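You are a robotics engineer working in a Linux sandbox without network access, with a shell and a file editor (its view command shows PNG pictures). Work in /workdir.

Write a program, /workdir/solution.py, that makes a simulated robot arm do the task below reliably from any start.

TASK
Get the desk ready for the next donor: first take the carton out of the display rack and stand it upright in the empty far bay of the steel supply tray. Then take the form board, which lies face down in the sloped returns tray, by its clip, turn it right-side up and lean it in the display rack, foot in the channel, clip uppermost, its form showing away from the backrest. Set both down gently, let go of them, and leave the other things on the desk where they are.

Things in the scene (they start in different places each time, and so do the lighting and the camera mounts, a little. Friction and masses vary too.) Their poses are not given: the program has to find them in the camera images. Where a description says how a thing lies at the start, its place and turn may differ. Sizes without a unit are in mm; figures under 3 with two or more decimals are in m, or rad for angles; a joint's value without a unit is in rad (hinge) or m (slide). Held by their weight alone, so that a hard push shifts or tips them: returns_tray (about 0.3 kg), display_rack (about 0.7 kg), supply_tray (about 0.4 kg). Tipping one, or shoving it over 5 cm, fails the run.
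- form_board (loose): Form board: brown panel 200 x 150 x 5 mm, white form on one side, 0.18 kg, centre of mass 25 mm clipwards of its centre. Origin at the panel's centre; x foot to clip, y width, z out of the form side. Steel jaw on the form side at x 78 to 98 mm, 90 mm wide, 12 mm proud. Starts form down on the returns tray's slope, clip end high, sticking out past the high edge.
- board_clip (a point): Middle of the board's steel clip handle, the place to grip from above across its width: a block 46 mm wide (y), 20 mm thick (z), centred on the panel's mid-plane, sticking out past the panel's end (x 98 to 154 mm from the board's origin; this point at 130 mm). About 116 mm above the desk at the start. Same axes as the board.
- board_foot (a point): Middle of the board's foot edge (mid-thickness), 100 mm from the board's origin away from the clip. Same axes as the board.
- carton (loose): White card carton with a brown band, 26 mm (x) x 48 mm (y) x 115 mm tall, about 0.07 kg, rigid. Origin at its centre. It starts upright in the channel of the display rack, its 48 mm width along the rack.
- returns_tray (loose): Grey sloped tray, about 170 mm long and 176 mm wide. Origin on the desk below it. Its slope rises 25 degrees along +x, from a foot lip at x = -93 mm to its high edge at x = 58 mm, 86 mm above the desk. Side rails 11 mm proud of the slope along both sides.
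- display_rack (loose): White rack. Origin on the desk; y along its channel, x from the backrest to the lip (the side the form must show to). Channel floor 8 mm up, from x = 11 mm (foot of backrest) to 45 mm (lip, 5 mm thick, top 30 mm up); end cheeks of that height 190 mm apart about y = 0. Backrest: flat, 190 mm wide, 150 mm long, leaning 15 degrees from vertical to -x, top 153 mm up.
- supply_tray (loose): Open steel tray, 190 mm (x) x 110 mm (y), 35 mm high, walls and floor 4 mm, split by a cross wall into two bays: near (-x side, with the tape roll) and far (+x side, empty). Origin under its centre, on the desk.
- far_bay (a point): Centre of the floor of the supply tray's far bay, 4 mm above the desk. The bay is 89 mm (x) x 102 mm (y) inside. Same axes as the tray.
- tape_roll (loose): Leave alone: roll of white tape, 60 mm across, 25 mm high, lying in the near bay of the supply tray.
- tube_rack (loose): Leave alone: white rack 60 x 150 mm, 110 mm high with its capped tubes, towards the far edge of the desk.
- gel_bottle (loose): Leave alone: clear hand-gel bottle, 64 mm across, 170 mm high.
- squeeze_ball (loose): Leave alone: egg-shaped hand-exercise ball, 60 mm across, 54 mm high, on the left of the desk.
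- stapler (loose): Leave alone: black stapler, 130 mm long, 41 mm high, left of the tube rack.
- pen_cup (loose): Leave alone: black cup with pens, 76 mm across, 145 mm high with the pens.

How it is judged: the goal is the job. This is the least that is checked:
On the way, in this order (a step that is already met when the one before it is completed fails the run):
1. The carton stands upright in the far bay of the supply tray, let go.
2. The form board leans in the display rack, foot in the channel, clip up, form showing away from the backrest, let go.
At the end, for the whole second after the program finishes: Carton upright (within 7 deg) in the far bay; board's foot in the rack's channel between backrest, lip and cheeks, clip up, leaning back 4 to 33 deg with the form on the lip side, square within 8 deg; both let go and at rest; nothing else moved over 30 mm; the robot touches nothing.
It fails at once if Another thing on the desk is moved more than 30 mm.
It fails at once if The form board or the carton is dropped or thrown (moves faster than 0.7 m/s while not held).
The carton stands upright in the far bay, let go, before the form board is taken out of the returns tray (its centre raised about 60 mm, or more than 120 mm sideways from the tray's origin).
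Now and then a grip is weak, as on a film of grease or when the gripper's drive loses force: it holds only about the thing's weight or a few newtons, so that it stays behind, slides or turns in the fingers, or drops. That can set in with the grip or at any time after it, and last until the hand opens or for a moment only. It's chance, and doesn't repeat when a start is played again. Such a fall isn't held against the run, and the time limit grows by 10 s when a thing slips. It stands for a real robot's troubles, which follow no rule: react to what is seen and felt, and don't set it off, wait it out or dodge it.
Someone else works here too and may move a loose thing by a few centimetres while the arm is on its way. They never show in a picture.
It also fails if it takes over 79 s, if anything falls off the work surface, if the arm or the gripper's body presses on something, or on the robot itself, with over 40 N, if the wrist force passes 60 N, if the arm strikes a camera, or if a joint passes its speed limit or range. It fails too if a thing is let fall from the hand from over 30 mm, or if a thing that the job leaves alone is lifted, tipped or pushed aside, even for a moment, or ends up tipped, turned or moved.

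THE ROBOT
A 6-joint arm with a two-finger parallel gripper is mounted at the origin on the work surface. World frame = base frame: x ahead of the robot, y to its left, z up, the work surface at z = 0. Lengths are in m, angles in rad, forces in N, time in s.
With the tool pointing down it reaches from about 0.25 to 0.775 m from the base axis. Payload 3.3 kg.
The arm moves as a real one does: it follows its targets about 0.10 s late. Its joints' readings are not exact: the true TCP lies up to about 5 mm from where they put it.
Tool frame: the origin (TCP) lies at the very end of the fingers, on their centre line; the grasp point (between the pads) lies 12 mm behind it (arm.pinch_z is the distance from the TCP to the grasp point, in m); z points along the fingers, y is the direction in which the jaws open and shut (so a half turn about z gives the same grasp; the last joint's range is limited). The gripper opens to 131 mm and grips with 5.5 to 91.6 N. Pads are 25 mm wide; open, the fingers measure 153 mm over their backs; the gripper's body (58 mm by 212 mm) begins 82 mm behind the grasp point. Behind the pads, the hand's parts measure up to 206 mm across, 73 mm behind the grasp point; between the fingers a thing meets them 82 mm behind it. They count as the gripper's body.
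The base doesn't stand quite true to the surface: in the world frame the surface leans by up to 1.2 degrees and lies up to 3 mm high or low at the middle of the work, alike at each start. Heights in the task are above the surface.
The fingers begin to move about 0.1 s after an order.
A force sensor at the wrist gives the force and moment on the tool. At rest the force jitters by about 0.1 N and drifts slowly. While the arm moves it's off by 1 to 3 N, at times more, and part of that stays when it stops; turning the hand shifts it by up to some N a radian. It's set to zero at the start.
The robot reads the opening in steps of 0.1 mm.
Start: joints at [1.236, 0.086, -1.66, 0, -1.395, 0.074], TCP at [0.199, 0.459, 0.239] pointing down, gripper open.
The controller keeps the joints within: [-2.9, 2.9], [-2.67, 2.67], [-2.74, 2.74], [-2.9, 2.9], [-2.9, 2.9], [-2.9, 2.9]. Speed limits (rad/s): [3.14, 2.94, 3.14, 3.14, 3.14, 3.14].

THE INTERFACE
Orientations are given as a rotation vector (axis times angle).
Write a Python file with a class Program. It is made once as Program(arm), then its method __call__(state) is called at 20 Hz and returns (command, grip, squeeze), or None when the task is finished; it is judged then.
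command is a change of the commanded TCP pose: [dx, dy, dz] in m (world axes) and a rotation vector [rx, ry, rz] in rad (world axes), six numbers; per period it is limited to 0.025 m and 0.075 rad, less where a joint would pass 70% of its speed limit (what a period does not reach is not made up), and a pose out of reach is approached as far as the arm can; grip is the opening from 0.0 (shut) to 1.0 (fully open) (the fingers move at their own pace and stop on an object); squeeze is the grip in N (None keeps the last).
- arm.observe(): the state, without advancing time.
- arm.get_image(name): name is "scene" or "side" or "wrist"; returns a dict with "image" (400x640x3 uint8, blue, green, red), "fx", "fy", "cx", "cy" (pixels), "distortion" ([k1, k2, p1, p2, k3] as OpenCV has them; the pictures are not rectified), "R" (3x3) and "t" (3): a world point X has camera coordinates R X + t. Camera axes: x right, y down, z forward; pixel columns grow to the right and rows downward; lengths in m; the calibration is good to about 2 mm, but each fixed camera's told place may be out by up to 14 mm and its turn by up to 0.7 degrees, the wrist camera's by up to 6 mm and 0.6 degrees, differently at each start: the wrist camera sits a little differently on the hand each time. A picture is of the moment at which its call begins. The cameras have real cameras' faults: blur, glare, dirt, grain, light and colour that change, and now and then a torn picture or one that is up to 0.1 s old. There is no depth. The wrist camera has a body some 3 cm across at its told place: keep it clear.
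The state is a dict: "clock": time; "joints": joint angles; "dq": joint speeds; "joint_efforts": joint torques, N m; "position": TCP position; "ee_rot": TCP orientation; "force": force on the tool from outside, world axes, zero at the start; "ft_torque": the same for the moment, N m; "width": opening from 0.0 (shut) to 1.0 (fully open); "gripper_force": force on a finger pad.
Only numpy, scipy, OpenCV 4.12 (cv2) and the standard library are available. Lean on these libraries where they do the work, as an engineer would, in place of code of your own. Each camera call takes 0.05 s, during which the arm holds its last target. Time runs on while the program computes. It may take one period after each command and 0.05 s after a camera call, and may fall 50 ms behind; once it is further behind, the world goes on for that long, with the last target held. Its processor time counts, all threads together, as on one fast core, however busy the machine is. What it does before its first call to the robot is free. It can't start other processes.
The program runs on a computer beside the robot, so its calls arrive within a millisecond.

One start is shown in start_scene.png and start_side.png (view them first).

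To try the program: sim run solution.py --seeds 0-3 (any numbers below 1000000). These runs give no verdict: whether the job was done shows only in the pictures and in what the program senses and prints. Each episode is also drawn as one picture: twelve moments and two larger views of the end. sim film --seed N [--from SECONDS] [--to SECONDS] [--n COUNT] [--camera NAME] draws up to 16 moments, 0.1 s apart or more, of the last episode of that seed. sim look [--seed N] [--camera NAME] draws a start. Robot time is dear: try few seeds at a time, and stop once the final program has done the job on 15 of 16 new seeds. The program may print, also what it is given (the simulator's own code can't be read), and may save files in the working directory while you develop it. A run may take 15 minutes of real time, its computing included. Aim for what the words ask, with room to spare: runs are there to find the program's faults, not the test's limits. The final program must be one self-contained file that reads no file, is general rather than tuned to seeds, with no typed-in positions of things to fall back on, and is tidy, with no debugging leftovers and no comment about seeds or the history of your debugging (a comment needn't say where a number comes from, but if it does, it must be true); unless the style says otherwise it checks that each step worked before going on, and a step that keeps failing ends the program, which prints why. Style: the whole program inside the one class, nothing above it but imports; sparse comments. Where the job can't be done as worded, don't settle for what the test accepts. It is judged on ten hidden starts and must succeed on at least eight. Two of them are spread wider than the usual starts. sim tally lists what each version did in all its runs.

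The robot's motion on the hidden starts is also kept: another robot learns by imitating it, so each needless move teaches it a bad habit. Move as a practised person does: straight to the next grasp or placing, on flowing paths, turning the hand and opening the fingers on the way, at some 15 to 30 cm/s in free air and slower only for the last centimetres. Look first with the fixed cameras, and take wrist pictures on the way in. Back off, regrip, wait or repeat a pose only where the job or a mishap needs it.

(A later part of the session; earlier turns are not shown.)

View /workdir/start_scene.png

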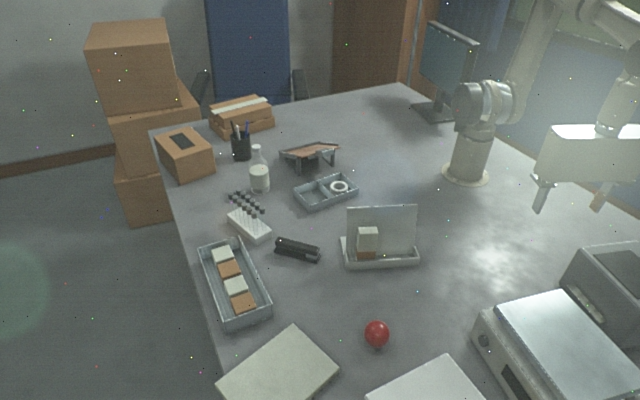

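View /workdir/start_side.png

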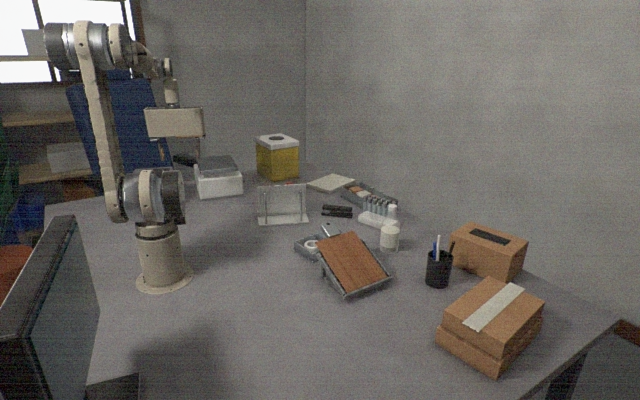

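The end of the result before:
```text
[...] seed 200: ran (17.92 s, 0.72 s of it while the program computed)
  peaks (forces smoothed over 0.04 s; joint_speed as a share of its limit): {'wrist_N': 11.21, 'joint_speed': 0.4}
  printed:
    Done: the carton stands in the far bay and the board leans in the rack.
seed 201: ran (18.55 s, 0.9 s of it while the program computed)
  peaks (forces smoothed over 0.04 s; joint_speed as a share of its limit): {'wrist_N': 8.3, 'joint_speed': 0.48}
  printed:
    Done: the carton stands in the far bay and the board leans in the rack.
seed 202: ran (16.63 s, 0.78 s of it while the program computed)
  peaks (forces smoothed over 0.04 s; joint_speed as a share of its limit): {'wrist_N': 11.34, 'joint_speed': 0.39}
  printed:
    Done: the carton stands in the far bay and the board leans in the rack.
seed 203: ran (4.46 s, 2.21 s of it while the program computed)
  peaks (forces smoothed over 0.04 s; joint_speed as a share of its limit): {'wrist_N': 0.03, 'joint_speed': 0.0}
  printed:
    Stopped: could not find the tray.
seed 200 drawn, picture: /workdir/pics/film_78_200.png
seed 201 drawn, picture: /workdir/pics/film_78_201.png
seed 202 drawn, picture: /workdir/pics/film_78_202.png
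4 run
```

```bash
cd /workdir; cat dev/snap.py dev/t6.py; sim run dev/snap.py --seeds 203 | head -3; ls -t data | head -3
```

```text
import numpy as np, pickle, time, os
class Program:
    def __init__(s, arm): s.arm=arm
    def __call__(s, st):
        d={'state':st}
        for n in ('scene','side','wrist'):
            d[n]=[s.arm.get_image(n) for _ in range(3)]
        pickle.dump(d,open('data/snap_%d.pkl'%time.time_ns(),'wb'))
        return None
from tools import *
import glob,copy
Pr=load();A=[]
C=[(f[5:-4],[(n,d[n][1:],d['state']) for n in('scene','side')]) for f in sorted(glob.glob('data/s[0-9]*.pkl')) for d in [pickle.load(open(f,'rb'))]]
if 'r' in sys.argv[-1][0]: C+=[(f[5:-4],[x[:3] for x in read(f[6:-4])[1][1:3]]) for f in sorted(glob.glob('data/r*.pkl')) if f[5:-4] in sys.argv]
for tag,pics in C:
    if sys.argv[1:] and tag not in sys.argv: continue
    p=Pr(Arm);p.sense(pics[0][2]);V=[p.develop(n,s,.131) for n,s,_ in pics];t=time.process_time();m=p.survey(copy.deepcopy(V));t=time.process_time()-t
    print('%4s %.2f'%(tag,t),m,*['%s %.2f'%(desc(p.poses[n]),p.support(n,V)[0]) for n in('rack','tray','board')],'%.2f'%p.support('carton',V)[0],*['%s %d,%d'%(n,*p.poses[n][:2,3]*100) for n in p.BYSTANDERS],getattr(p,'dbg',''))
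    A.append(draw(p,V[0],pics[0][1][0],p.TRACKED+p.BYSTANDERS+('tape',),1.5,(200,90,320,260)))
    A.append(draw(p,V[1],pics[1][1][0],p.TRACKED+p.BYSTANDERS+('tape',),1.5,(190,100,320,260)))
mont(A[-16:],4,'m1.png')
seed 203: ran (1.75 s)
  peaks (forces smoothed over 0.04 s; joint_speed as a share of its limit): {'wrist_N': 0.03, 'joint_speed': 0.0}
1 run
snap_1799222835982544799.pkl
r3m.pkl
r15m.pkl
```

```bash
cd /workdir; mv data/snap_*.pkl data/s203.pkl; sed -i "s/for n in p.BYSTANDERS\]/for n in B if n in p.poses]/; s/p.BYSTANDERS/B/g; s/^Pr=load();/B=('cup','ball','stapler','tubes','bottle');Pr=load();/" dev/t6.py; python3 dev/t6.py s203; python3 - <<'E'
import pickle,cv2,numpy as np
d=pickle.load(open('/workdir/data/s203.pkl','rb'))
a=np.hstack([cv2.resize(d[n][0]['image'][y:y+260,x:x+320],None,fx=3,fy=3,interpolation=cv2.INTER_CUBIC) for n,x,y in(('scene',200,90),('side',190,100))])
b=cv2.resize(cv2.imread('/workdir/m1.png')[:,:960],None,fx=2,fy=2)
cv2.imwrite('/workdir/m1.png',np.vstack([a,b]))
E
```

View /workdir/m1.png

```text
s203 0.94 ['tray'] (563.7 215.8 3.1|67.6) 0.90 (784.7 79.1 -0.4|-12.6) 0.54 (657.1 -324.2 117.1|51.2) 0.93 0.94 cup 75,-47 stapler 58,-32 tubes 82,-6 bottle 67,-22
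```

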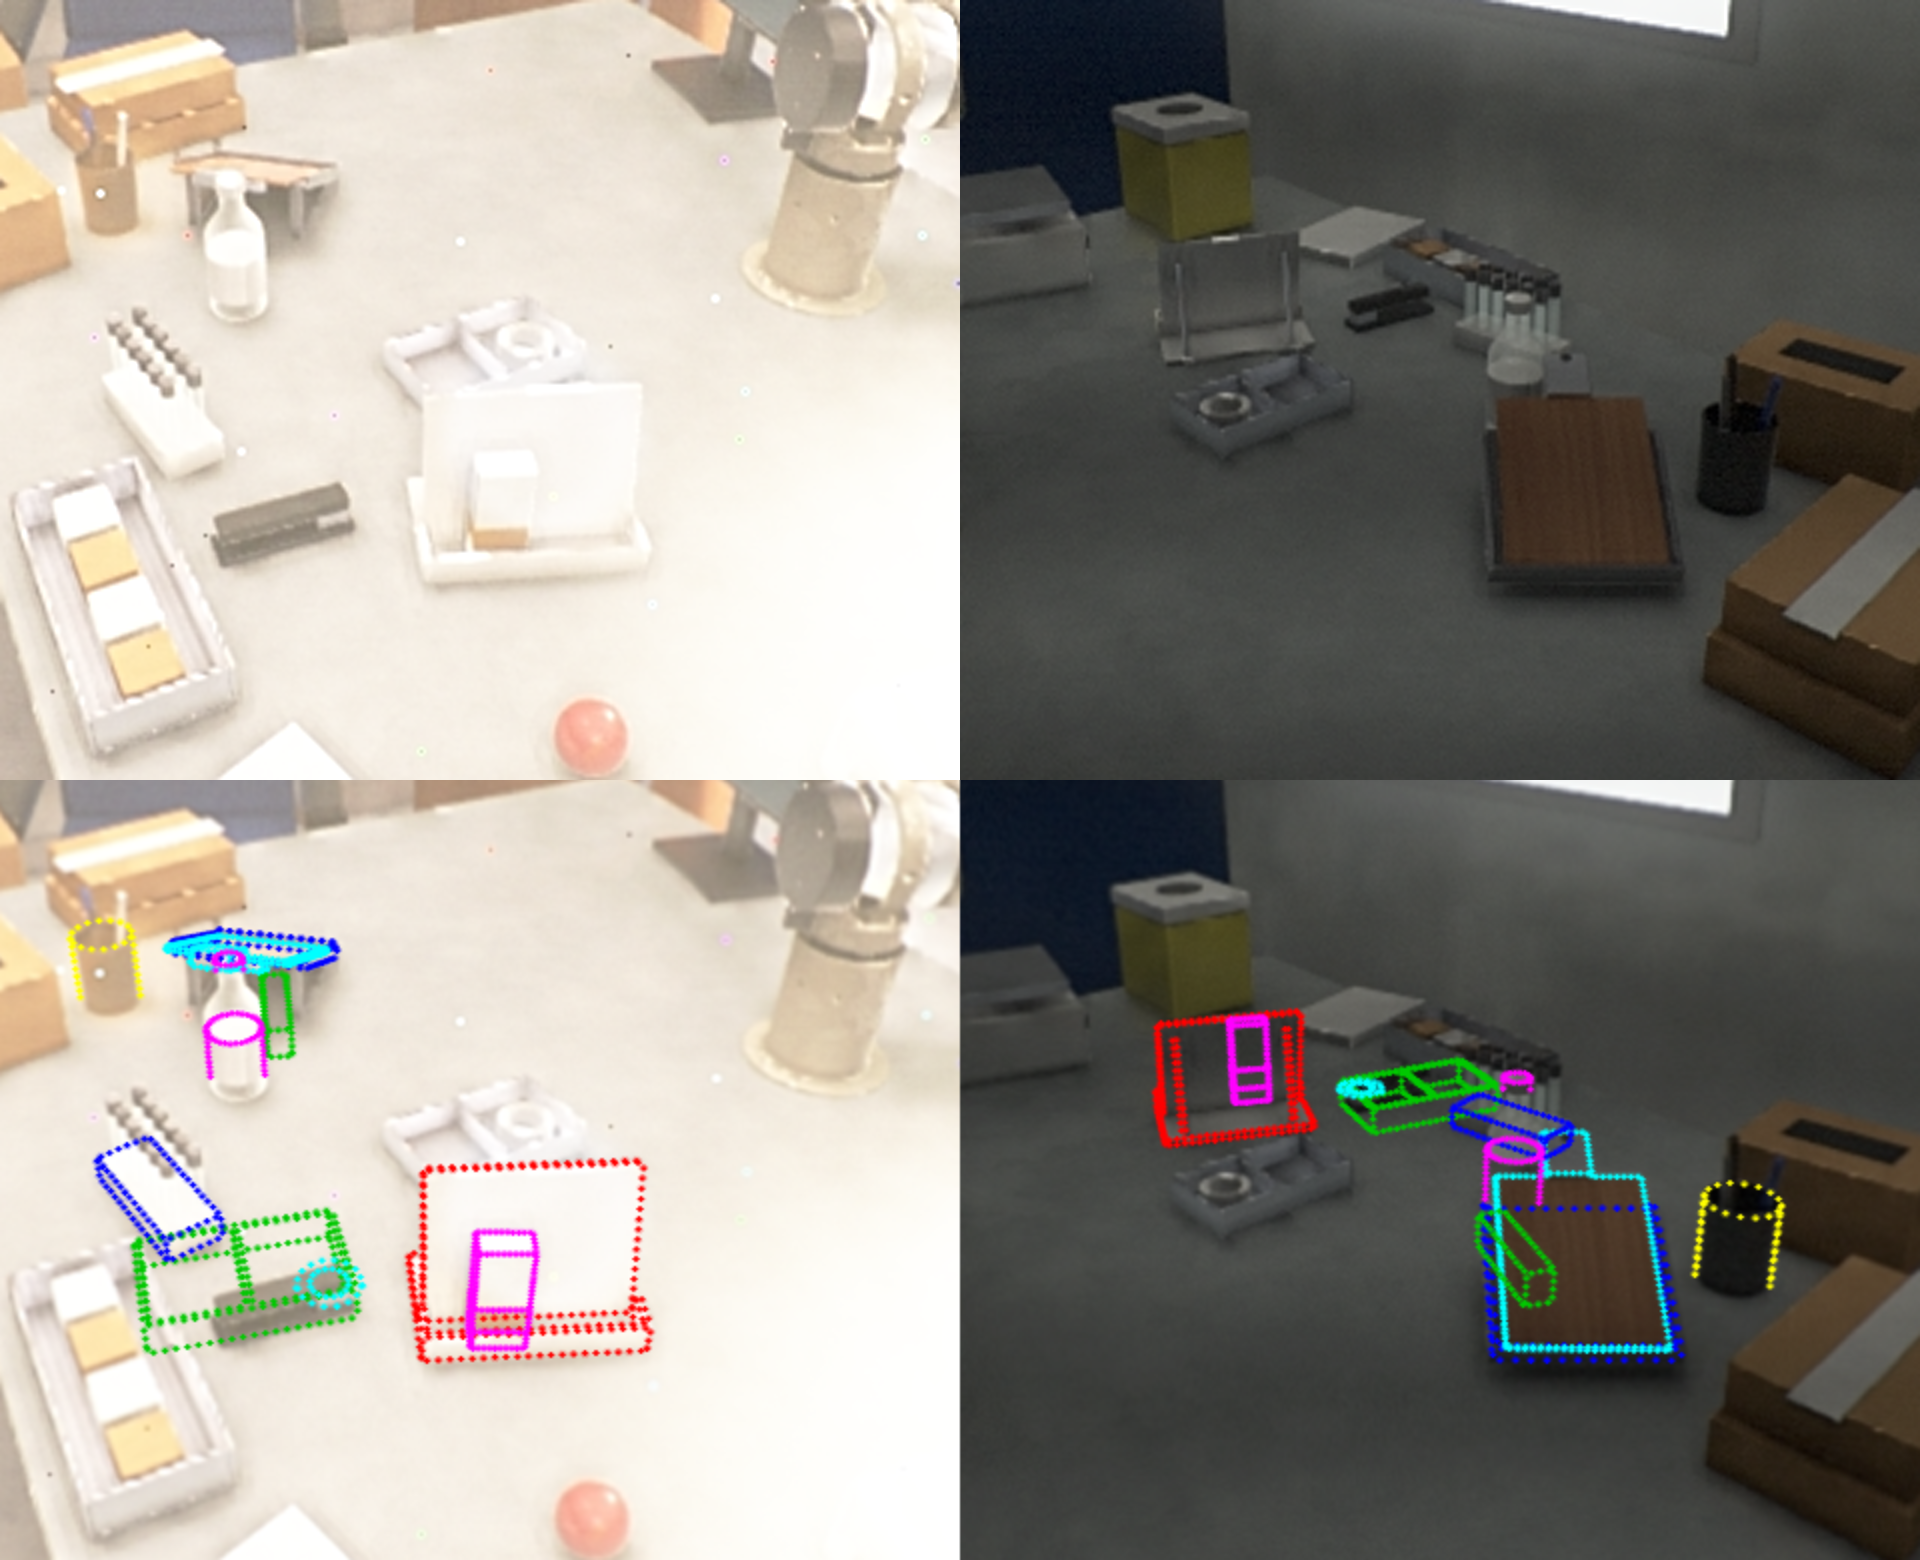

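```bash
cd /workdir; for s in $(seq 124 153); do sim run dev/snap.py --seeds $s >/dev/null; mv data/snap_*.pkl data/s$s.pkl; done; python3 dev/t6.py > base.txt; cut -c1-190 base.txt; nproc
```

```text
  s0 0.99 [] (378.7 227.3 7.0|74.1) 0.82 (464.8 -40.4 3.1|-7.4) 0.80 (453.3 -218.8 120.3|46.3) 0.95 0.84 cup 61,-41 ball 62,36 stapler 74,19 tubes 77,-1 bottle 70,-19 
  s1 0.96 [] (407.0 -195.7 3.9|68.1) 0.92 (467.6 19.3 3.2|6.2) 0.86 (606.0 345.4 119.4|64.2) 0.92 0.75 cup 66,-47 ball 64,41 stapler 72,33 tubes 79,1 bottle 71,-18 
 s10 0.97 [] (588.6 315.9 3.0|78.1) 0.88 (654.8 -19.2 0.7|-5.1) 0.89 (587.4 -228.9 117.8|52.3) 0.96 0.88 cup 64,-43 ball 67,44 stapler 70,16 tubes 85,-9 bottle 67,-20 
s100 0.88 [] (504.3 260.3 3.5|78.1) 0.89 (490.9 40.2 1.8|6.2) 0.87 (490.8 -294.6 121.1|62.1) 0.95 0.77 cup 61,-43 ball 63,33 stapler 69,19 tubes 75,-3 bottle 63,-23 
s101 0.85 [] (619.4 -321.6 2.1|68.1) 0.87 (468.8 34.9 1.4|0.0) 0.89 (554.3 416.9 120.0|63.7) 0.93 0.97 cup 61,-47 ball 64,42 stapler 70,23 tubes 79,1 bottle 73,-20 
s102 0.96 [] (425.1 250.2 5.0|73.5) 0.88 (523.4 58.4 1.3|5.3) 0.91 (582.3 -201.4 118.1|85.7) 0.93 0.88 cup 66,-49 ball 60,37 stapler 68,16 tubes 77,-6 bottle 70,-19 
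s103 0.92 [] (528.4 -329.2 3.4|73.9) 0.90 (444.8 88.5 4.4|-5.6) 0.86 (522.0 403.6 119.3|98.2) 0.95 0.87 cup 66,-45 ball 62,41 stapler 73,18 tubes 74,-6 bottle 64,-17 
s104 0.93 [] (515.1 373.8 2.7|68.2) 0.89 (604.6 111.6 0.6|0.3) 0.88 (637.9 -172.1 119.0|49.4) 0.95 0.88 cup 63,-48 ball 65,53 stapler 71,22 tubes 76,4 bottle 73,-15 
s105 0.92 [] (438.8 218.6 5.0|70.2) 0.84 (491.7 -36.0 2.2|2.4) 0.90 (600.8 -294.0 118.7|44.3) 0.95 0.92 cup 65,-49 ball 63,43 stapler 70,18 tubes 74,0 bottle 69,-20 
s106 0.98 [] (440.1 -251.4 5.3|64.3) 0.93 (591.4 -36.4 0.4|-7.0) 0.87 (429.1 454.4 119.9|78.7) 0.90 0.98 cup 63,-40 ball 62,46 stapler 68,27 tubes 76,2 bottle 67,-19 
s107 0.95 [] (408.4 157.0 3.8|80.2) 0.89 (623.2 -19.4 0.3|-3.6) 0.86 (539.4 -180.6 120.3|84.2) 0.94 0.79 cup 65,-46 ball 61,39 stapler 67,15 tubes 90,-11 bottle 68,-22 
s108 0.90 [] (361.7 311.0 6.5|78.1) 0.89 (477.0 43.7 3.4|-6.6) 0.84 (519.3 -300.8 119.5|49.9) 0.92 0.86 cup 64,-47 ball 58,39 stapler 69,17 tubes 77,-2 bottle 66,-22 
s109 0.90 [] (554.2 -210.0 1.0|70.6) 0.97 (628.7 62.5 1.6|1.0) 0.85 (583.6 408.5 120.0|54.3) 0.96 1.00 cup 62,-41 ball 62,44 stapler 72,21 tubes 76,-7 bottle 70,-26 
 s11 0.80 [] (499.0 164.8 3.4|63.8) 0.88 (535.4 -101.7 2.9|6.7) 0.83 (600.7 -181.1 118.8|58.3) 0.93 0.99 cup 61,-48 ball 61,41 stapler 64,26 tubes 79,-3 bottle 68,-19 
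s110 0.81 [] (597.1 -236.0 2.2|74.2) 0.94 (625.0 -40.4 1.7|2.9) 0.87 (533.1 293.9 118.6|79.4) 0.94 0.95 cup 63,-41 ball 67,38 stapler 69,23 tubes 77,6 
s111 0.85 [] (570.1 217.1 4.1|80.2) 0.90 (664.8 -64.0 0.6|0.6) 0.63 (410.1 -156.4 120.3|86.2) 0.90 0.90 cup 68,-43 ball 61,40 stapler 73,34 tubes 76,11 bottle 64,-21 
s112 0.80 [] (450.5 220.7 2.6|65.3) 0.93 (644.1 -41.6 1.9|-8.3) 0.83 (516.1 -251.6 120.1|64.9) 0.89 0.85 cup 70,-46 ball 64,41 stapler 66,17 tubes 79,12 bottle 70,-20 
s113 0.80 [] (556.3 182.3 2.6|63.4) 0.91 (479.5 -113.1 3.5|6.5) 0.78 (483.5 -232.8 120.1|67.1) 0.93 0.98 cup 64,-41 ball 62,35 stapler 68,24 tubes 72,2 bottle 70,-23 
s114 0.82 [] (435.4 -392.5 4.7|71.0) 0.94 (477.4 3.0 2.5|-3.7) 0.81 (465.2 483.8 120.8|95.4) 0.87 0.97 cup 65,-43 ball 64,41 stapler 66,27 tubes 77,-1 bottle 64,-20 
s115 0.94 [] (527.4 -324.1 2.8|69.3) 0.93 (516.5 -19.1 2.0|-4.1) 0.89 (541.6 385.8 119.8|86.0) 0.93 0.84 cup 65,-44 ball 68,40 stapler 74,20 tubes 80,-9 bottle 69,-26 
s116 0.89 [] (411.5 140.1 3.5|71.0) 0.97 (608.4 -64.9 1.6|2.5) 0.84 (486.9 -230.9 121.1|86.2) 0.91 0.92 cup 67,-48 ball 67,41 stapler 62,7 tubes 78,2 bottle 64,-23 
s117 0.85 [] (440.1 255.8 5.5|68.1) 0.87 (549.0 40.3 1.7|4.4) 0.83 (539.1 -326.7 117.8|69.6) 0.88 0.88 cup 69,-49 ball 60,36 stapler 73,15 tubes 76,-2 bottle 64,-27 
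s118 0.84 [] (610.7 -386.9 1.3|79.2) 0.89 (514.9 -22.5 2.3|6.4) 0.76 (528.8 307.0 120.5|74.9) 0.92 0.83 cup 66,-54 ball 62,42 stapler 70,19 tubes 77,2 bottle 65,-22 
s119 0.88 [] (399.7 314.5 6.5|61.4) 0.90 (574.7 -71.8 0.9|-1.0) 0.86 (426.0 -104.9 121.0|77.7) 0.96 0.87 cup 68,-46 ball 60,40 stapler 68,23 tubes 77,-2 bottle 69,-28 
 s12 0.90 [] (535.1 -267.4 3.3|62.7) 0.89 (478.3 61.5 3.2|0.4) 0.84 (556.3 398.1 118.9|53.7) 0.94 0.93 cup 64,-41 ball 64,36 stapler 68,21 tubes 74,-3 bottle 63,-17 
s120 0.87 [] (581.9 275.6 1.3|67.2) 0.91 (522.4 -64.7 1.9|-4.7) 0.84 (574.6 -185.8 119.3|65.4) 0.97 0.90 cup 66,-46 ball 64,39 stapler 60,10 tubes 76,0 bottle 69,-20 
s121 0.83 [] (429.1 336.8 5.0|68.4) 0.88 (641.6 -114.5 0.7|0.3) 0.75 (452.5 -246.2 119.8|62.2) 0.92 0.83 cup 63,-39 ball 57,41 stapler 70,18 tubes 78,4 bottle 60,-25 
s122 0.86 [] (419.1 259.7 4.9|62.4) 0.86 (584.7 -2.1 0.3|0.2) 0.86 (629.3 -238.3 118.3|63.3) 0.95 0.85 cup 69,-46 ball 61,35 stapler 70,19 tubes 77,-1 bottle 72,-18 
s123 0.83 [] (451.3 -324.1 4.2|65.8) 0.93 (650.4 24.2 0.3|-4.5) 0.85 (566.8 373.9 120.0|71.3) 0.94 0.98 cup 65,-46 ball 68,42 stapler 73,19 tubes 80,-10 bottle 68,-21 
s124 0.87 [] (553.9 -186.9 2.1|72.0) 0.94 (603.4 77.1 0.3|5.0) 0.88 (561.5 447.4 119.9|81.2) 0.93 0.98 cup 64,-45 ball 68,43 stapler 72,28 tubes 78,0 bottle 69,-27 
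s125 0.87 [] (556.6 370.0 2.3|78.1) 0.88 (439.3 43.2 2.9|-4.1) 0.86 (584.4 -121.3 118.8|88.4) 0.92 0.87 cup 66,-43 ball 63,47 stapler 66,18 tubes 73,1 bottle 78,-16 
s126 0.88 [] (336.1 292.0 6.0|78.8) 0.90 (595.0 83.5 1.2|-3.1) 0.85 (463.0 -107.7 120.8|68.6) 0.93 0.80 cup 61,-45 ball 66,41 stapler 71,25 tubes 78,-1 bottle 66,-18 
s127 0.91 [] (429.2 267.0 5.1|77.4) 0.89 (500.4 41.0 1.0|-7.1) 0.89 (370.8 -239.5 122.0|90.2) 0.94 0.92 cup 64,-42 ball 65,37 stapler 64,23 tubes 74,0 bottle 69,-24 
s128 0.95 [] (428.5 -244.0 3.4|78.0) 0.90 (567.1 25.6 1.7|6.4) 0.82 (506.6 443.5 120.3|78.9) 0.91 0.91 cup 63,-44 ball 90,5 stapler 67,24 tubes 73,-2 bottle 69,-15 
s129 0.99 [] (417.2 -412.7 4.2|69.1) 0.92 (590.3 -107.0 1.5|-4.0) 0.78 (394.9 479.9 121.4|83.4) 0.90 0.93 cup 66,-45 ball 58,41 stapler 71,20 tubes 75,-4 bottle 60,-24 
 s13 0.98 [] (456.5 -334.4 3.9|60.5) 0.95 (545.9 -122.2 0.1|-4.7) 0.86 (543.0 286.5 120.3|57.9) 0.94 0.91 cup 62,-43 ball 62,41 stapler 71,13 tubes 86,-15 bottle 64,-24 
s130 1.02 [] (394.9 -441.4 3.7|71.1) 0.94 (606.9 -72.0 1.1|-7.3) 0.82 (544.4 256.9 119.2|68.7) 0.95 0.92 cup 62,-49 ball 58,37 stapler 64,23 tubes 78,-5 bottle 67,-26 
s131 1.06 [] (445.3 305.4 4.6|71.1) 0.88 (569.3 -52.4 2.4|-4.9) 0.81 (489.4 -186.9 119.7|46.3) 0.91 0.85 cup 65,-44 ball 63,40 stapler 71,22 tubes 77,-2 bottle 71,-20 
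s132 1.05 [] (403.5 -186.1 5.2|79.9) 0.93 (618.1 20.7 0.4|1.8) 0.83 (442.3 391.6 121.2|70.9) 0.95 0.89 cup 67,-39 ball 62,40 stapler 68,18 tubes 77,-1 bottle 62,-15 
s133 1.02 [] (585.3 303.9 1.6|78.9) 0.87 (655.4 34.9 0.6|5.3) 0.73 (488.9 -244.0 118.9|72.2) 0.87 0.86 cup 66,-43 ball 68,41 stapler 76,17 tubes 87,-11 bottle 62,-18 
s134 1.00 [] (568.6 -364.0 2.5|73.7) 0.90 (571.0 -27.0 1.7|-4.2) 0.83 (543.1 315.9 120.3|65.7) 0.97 0.99 cup 59,-55 ball 66,40 stapler 70,26 tubes 75,-2 bottle 67,-21 
s135 1.01 [] (544.4 359.8 4.6|70.3) 0.91 (523.3 61.0 1.6|-0.6) 0.85 (465.0 -200.1 119.4|86.1) 0.94 0.95 cup 65,-41 ball 62,46 stapler 71,25 tubes 77,2 bottle 69,-18 
s136 0.95 [] (515.9 258.2 3.6|65.4) 0.92 (594.8 -3.0 0.4|5.6) 0.90 (432.5 -118.8 121.0|95.4) 0.94 0.89 cup 67,-46 ball 62,40 stapler 72,25 tubes 76,2 bottle 74,-19 
s137 0.99 [] (428.4 256.4 4.1|67.4) 0.87 (471.2 -20.4 3.0|4.5) 0.77 (450.9 -130.7 121.1|97.6) 0.87 0.88 cup 67,-42 ball 64,40 stapler 66,14 tubes 79,-4 bottle 65,-20 
s138 1.02 [] (376.3 300.2 5.9|64.2) 0.92 (599.0 -9.5 0.8|-1.3) 0.88 (510.5 -213.2 119.3|54.2) 0.96 0.87 cup 60,-43 ball 63,41 stapler 63,24 tubes 77,1 bottle 63,-22 
s139 0.96 [] (440.1 319.0 4.5|63.6) 0.87 (485.4 61.9 3.1|-6.3) 0.80 (448.2 -125.8 120.7|59.5) 0.95 0.94 cup 66,-46 ball 61,39 stapler 61,29 tubes 79,0 bottle 67,-18 
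 s14 1.06 [] (383.9 -374.4 5.0|75.9) 0.89 (650.9 82.2 0.5|-0.2) 0.91 (415.1 463.5 121.4|77.9) 0.93 0.94 cup 60,-46 ball 60,46 stapler 70,25 tubes 75,-15 bottle 62,-20 
s140 1.15 [] (558.2 176.2 2.0|64.2) 0.90 (470.5 -2.4 2.8|3.8) 0.84 (497.9 -50.9 119.9|92.8) 0.92 0.96 cup 66,-43 ball 63,43 stapler 77,11 tubes 78,-5 bottle 68,-11 
s141 1.07 [] (537.2 -247.3 0.8|67.1) 0.90 (671.3 -71.2 -0.3|-5.9) 0.62 (659.0 216.9 117.8|37.8) 0.92 0.92 cup 68,-44 ball 66,42 stapler 71,5 tubes 84,-11 bottle 71,-26 
s142 1.11 [] (468.0 -298.6 3.9|66.9) 0.92 (588.3 -31.2 1.1|2.4) 0.87 (509.2 400.6 120.5|92.1) 0.92 0.92 cup 63,-44 ball 64,35 stapler 69,25 tubes 77,3 bottle 70,-19 
s143 1.06 [] (386.5 239.8 4.9|63.3) 0.87 (518.0 -52.1 1.1|0.7) 0.86 (580.1 -180.4 120.4|72.0) 0.93 0.89 cup 61,-49 ball 58,39 stapler 67,22 tubes 74,1 bottle 72,-30 
s144 1.03 [] (540.5 -349.5 3.1|77.4) 0.91 (581.3 19.4 0.9|1.9) 0.89 (624.8 369.5 119.0|43.0) 0.98 0.89 cup 70,-38 ball 64,44 stapler 73,17 tubes 76,-3 bottle 70,-24 
s145 0.99 [] (434.7 207.5 3.8|75.6) 0.93 (459.6 16.2 3.1|0.5) 0.88 (585.9 -175.3 119.4|57.4) 0.91 0.94 cup 66,-44 ball 62,44 stapler 70,17 tubes 77,0 bottle 70,-22 
s146 0.98 ['tray'] (397.3 202.2 5.6|74.4) 0.77 (686.4 139.6 0.7|-1.7) 0.37 (501.6 -183.4 119.1|48.1) 0.82 0.77 cup 64,-48 ball 61,41 stapler 88,-35 tubes 75,-7 
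s147 0.93 [] (416.0 -264.6 5.5|75.0) 0.85 (638.1 18.9 0.4|2.4) 0.87 (427.8 429.7 121.0|95.5) 0.89 0.87 cup 62,-45 ball 63,44 stapler 67,22 tubes 80,-14 bottle 55,-21 
s148 1.02 [] (487.4 -358.1 4.3|66.3) 0.91 (610.9 -91.5 1.3|-1.8) 0.88 (624.7 307.8 118.0|49.7) 0.92 0.97 cup 66,-44 ball 60,37 stapler 71,13 tubes 79,-1 bottle 66,-25 
s149 1.04 [] (488.0 242.4 3.4|79.5) 0.89 (538.7 13.6 1.6|2.3) 0.84 (592.5 -305.4 118.4|59.9) 0.91 0.97 cup 69,-46 ball 66,40 stapler 69,16 tubes 78,-1 bottle 71,-26 
 s15 1.09 [] (484.1 190.4 2.9|67.0) 0.89 (461.3 -16.0 5.1|-6.7) 0.74 (460.5 -66.0 119.9|87.9) 0.92 0.89 cup 64,-41 ball 61,40 stapler 69,15 tubes 77,0 bottle 70,-23 
s150 1.08 [] (479.7 359.1 4.1|62.5) 0.88 (648.2 60.5 0.6|0.9) 0.84 (438.1 -45.2 120.9|85.3) 0.92 0.94 cup 62,-43 ball 62,45 stapler 66,21 tubes 84,-10 bottle 64,-22 
s151 1.02 [] (502.6 -329.0 2.3|77.8) 0.88 (586.8 54.5 0.8|-3.0) 0.88 (466.4 436.2 121.5|69.3) 0.93 0.94 cup 66,-45 ball 65,40 stapler 67,23 tubes 77,0 bottle 68,-18 
s152 1.01 [] (480.3 -429.4 2.6|68.3) 0.89 (483.3 12.9 2.3|4.3) 0.89 (432.7 475.0 122.0|97.0) 0.92 0.86 cup 69,-48 ball 62,39 stapler 70,21 tubes 74,-2 bottle 64,-27 
s153 1.00 [] (547.6 268.7 2.6|72.3) 0.90 (546.2 -73.6 1.9|7.0) 0.90 (499.8 -192.5 119.1|78.6) 0.94 0.85 cup 61,-44 ball 60,44 stapler 73,20 tubes 75,0 bottle 68,-25 
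  s2 1.04 [] (576.1 349.6 4.1|61.6) 0.86 (565.0 -73.1 1.0|-3.8) 0.83 (597.9 -160.4 116.3|81.6) 0.91 0.94 cup 71,-44 ball 66,43 stapler 71,20 tubes 75,-1 bottle 79,-19 
s203 1.13 ['tray'] (563.7 215.8 3.1|67.6) 0.90 (784.7 79.1 -0.4|-12.6) 0.54 (657.1 -324.2 117.1|51.2) 0.93 0.94 cup 75,-47 stapler 58,-32 tubes 82,-6 bottle 67,-22 
  s3 1.00 [] (542.7 -371.5 2.6|63.8) 0.94 (602.2 99.0 2.5|-7.4) 0.82 (373.1 424.9 121.0|93.4) 0.93 0.96 cup 71,-39 ball 66,38 stapler 70,24 tubes 80,-4 bottle 70,-21 
  s4 1.01 [] (411.0 297.7 5.6|64.1) 0.83 (585.7 8.3 1.7|0.6) 0.79 (532.9 -261.4 119.4|50.6) 0.95 0.87 cup 63,-42 ball 61,40 stapler 71,24 tubes 76,-2 bottle 67,-23 
  s5 1.03 [] (574.0 -313.7 2.2|62.7) 0.88 (555.0 104.8 1.8|1.2) 0.85 (397.7 420.9 122.0|83.5) 0.88 0.89 cup 67,-48 ball 67,43 stapler 67,21 tubes 75,-3 bottle 65,-22 
  s6 0.89 [] (552.0 330.2 3.1|67.4) 0.91 (493.0 -55.3 2.5|0.7) 0.86 (477.0 -180.1 120.4|84.1) 0.94 0.80 cup 65,-42 ball 68,42 stapler 73,31 tubes 78,-5 bottle 68,-20 
  s7 0.87 [] (494.8 -377.1 3.1|77.7) 0.94 (492.8 -18.1 2.5|-4.7) 0.88 (511.0 415.5 119.9|73.7) 0.92 0.88 cup 67,-41 ball 64,45 stapler 67,21 tubes 75,-4 bottle 69,-21 
  s8 0.94 [] (512.4 280.5 2.1|68.2) 0.88 (612.4 -123.1 0.6|2.5) 0.77 (513.8 -277.2 119.7|56.4) 0.88 0.88 cup 66,-45 ball 64,38 stapler 68,19 tubes 75,-1 bottle 63,-24 
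  s9 0.92 [] (406.2 -250.7 4.1|80.0) 0.91 (643.0 -3.0 -0.1|-3.6) 0.87 (576.1 320.6 119.8|76.1) 0.94 0.90 cup 65,-40 ball 65,35 stapler 73,17 tubes 82,-10 bottle 64,-20 
4
```

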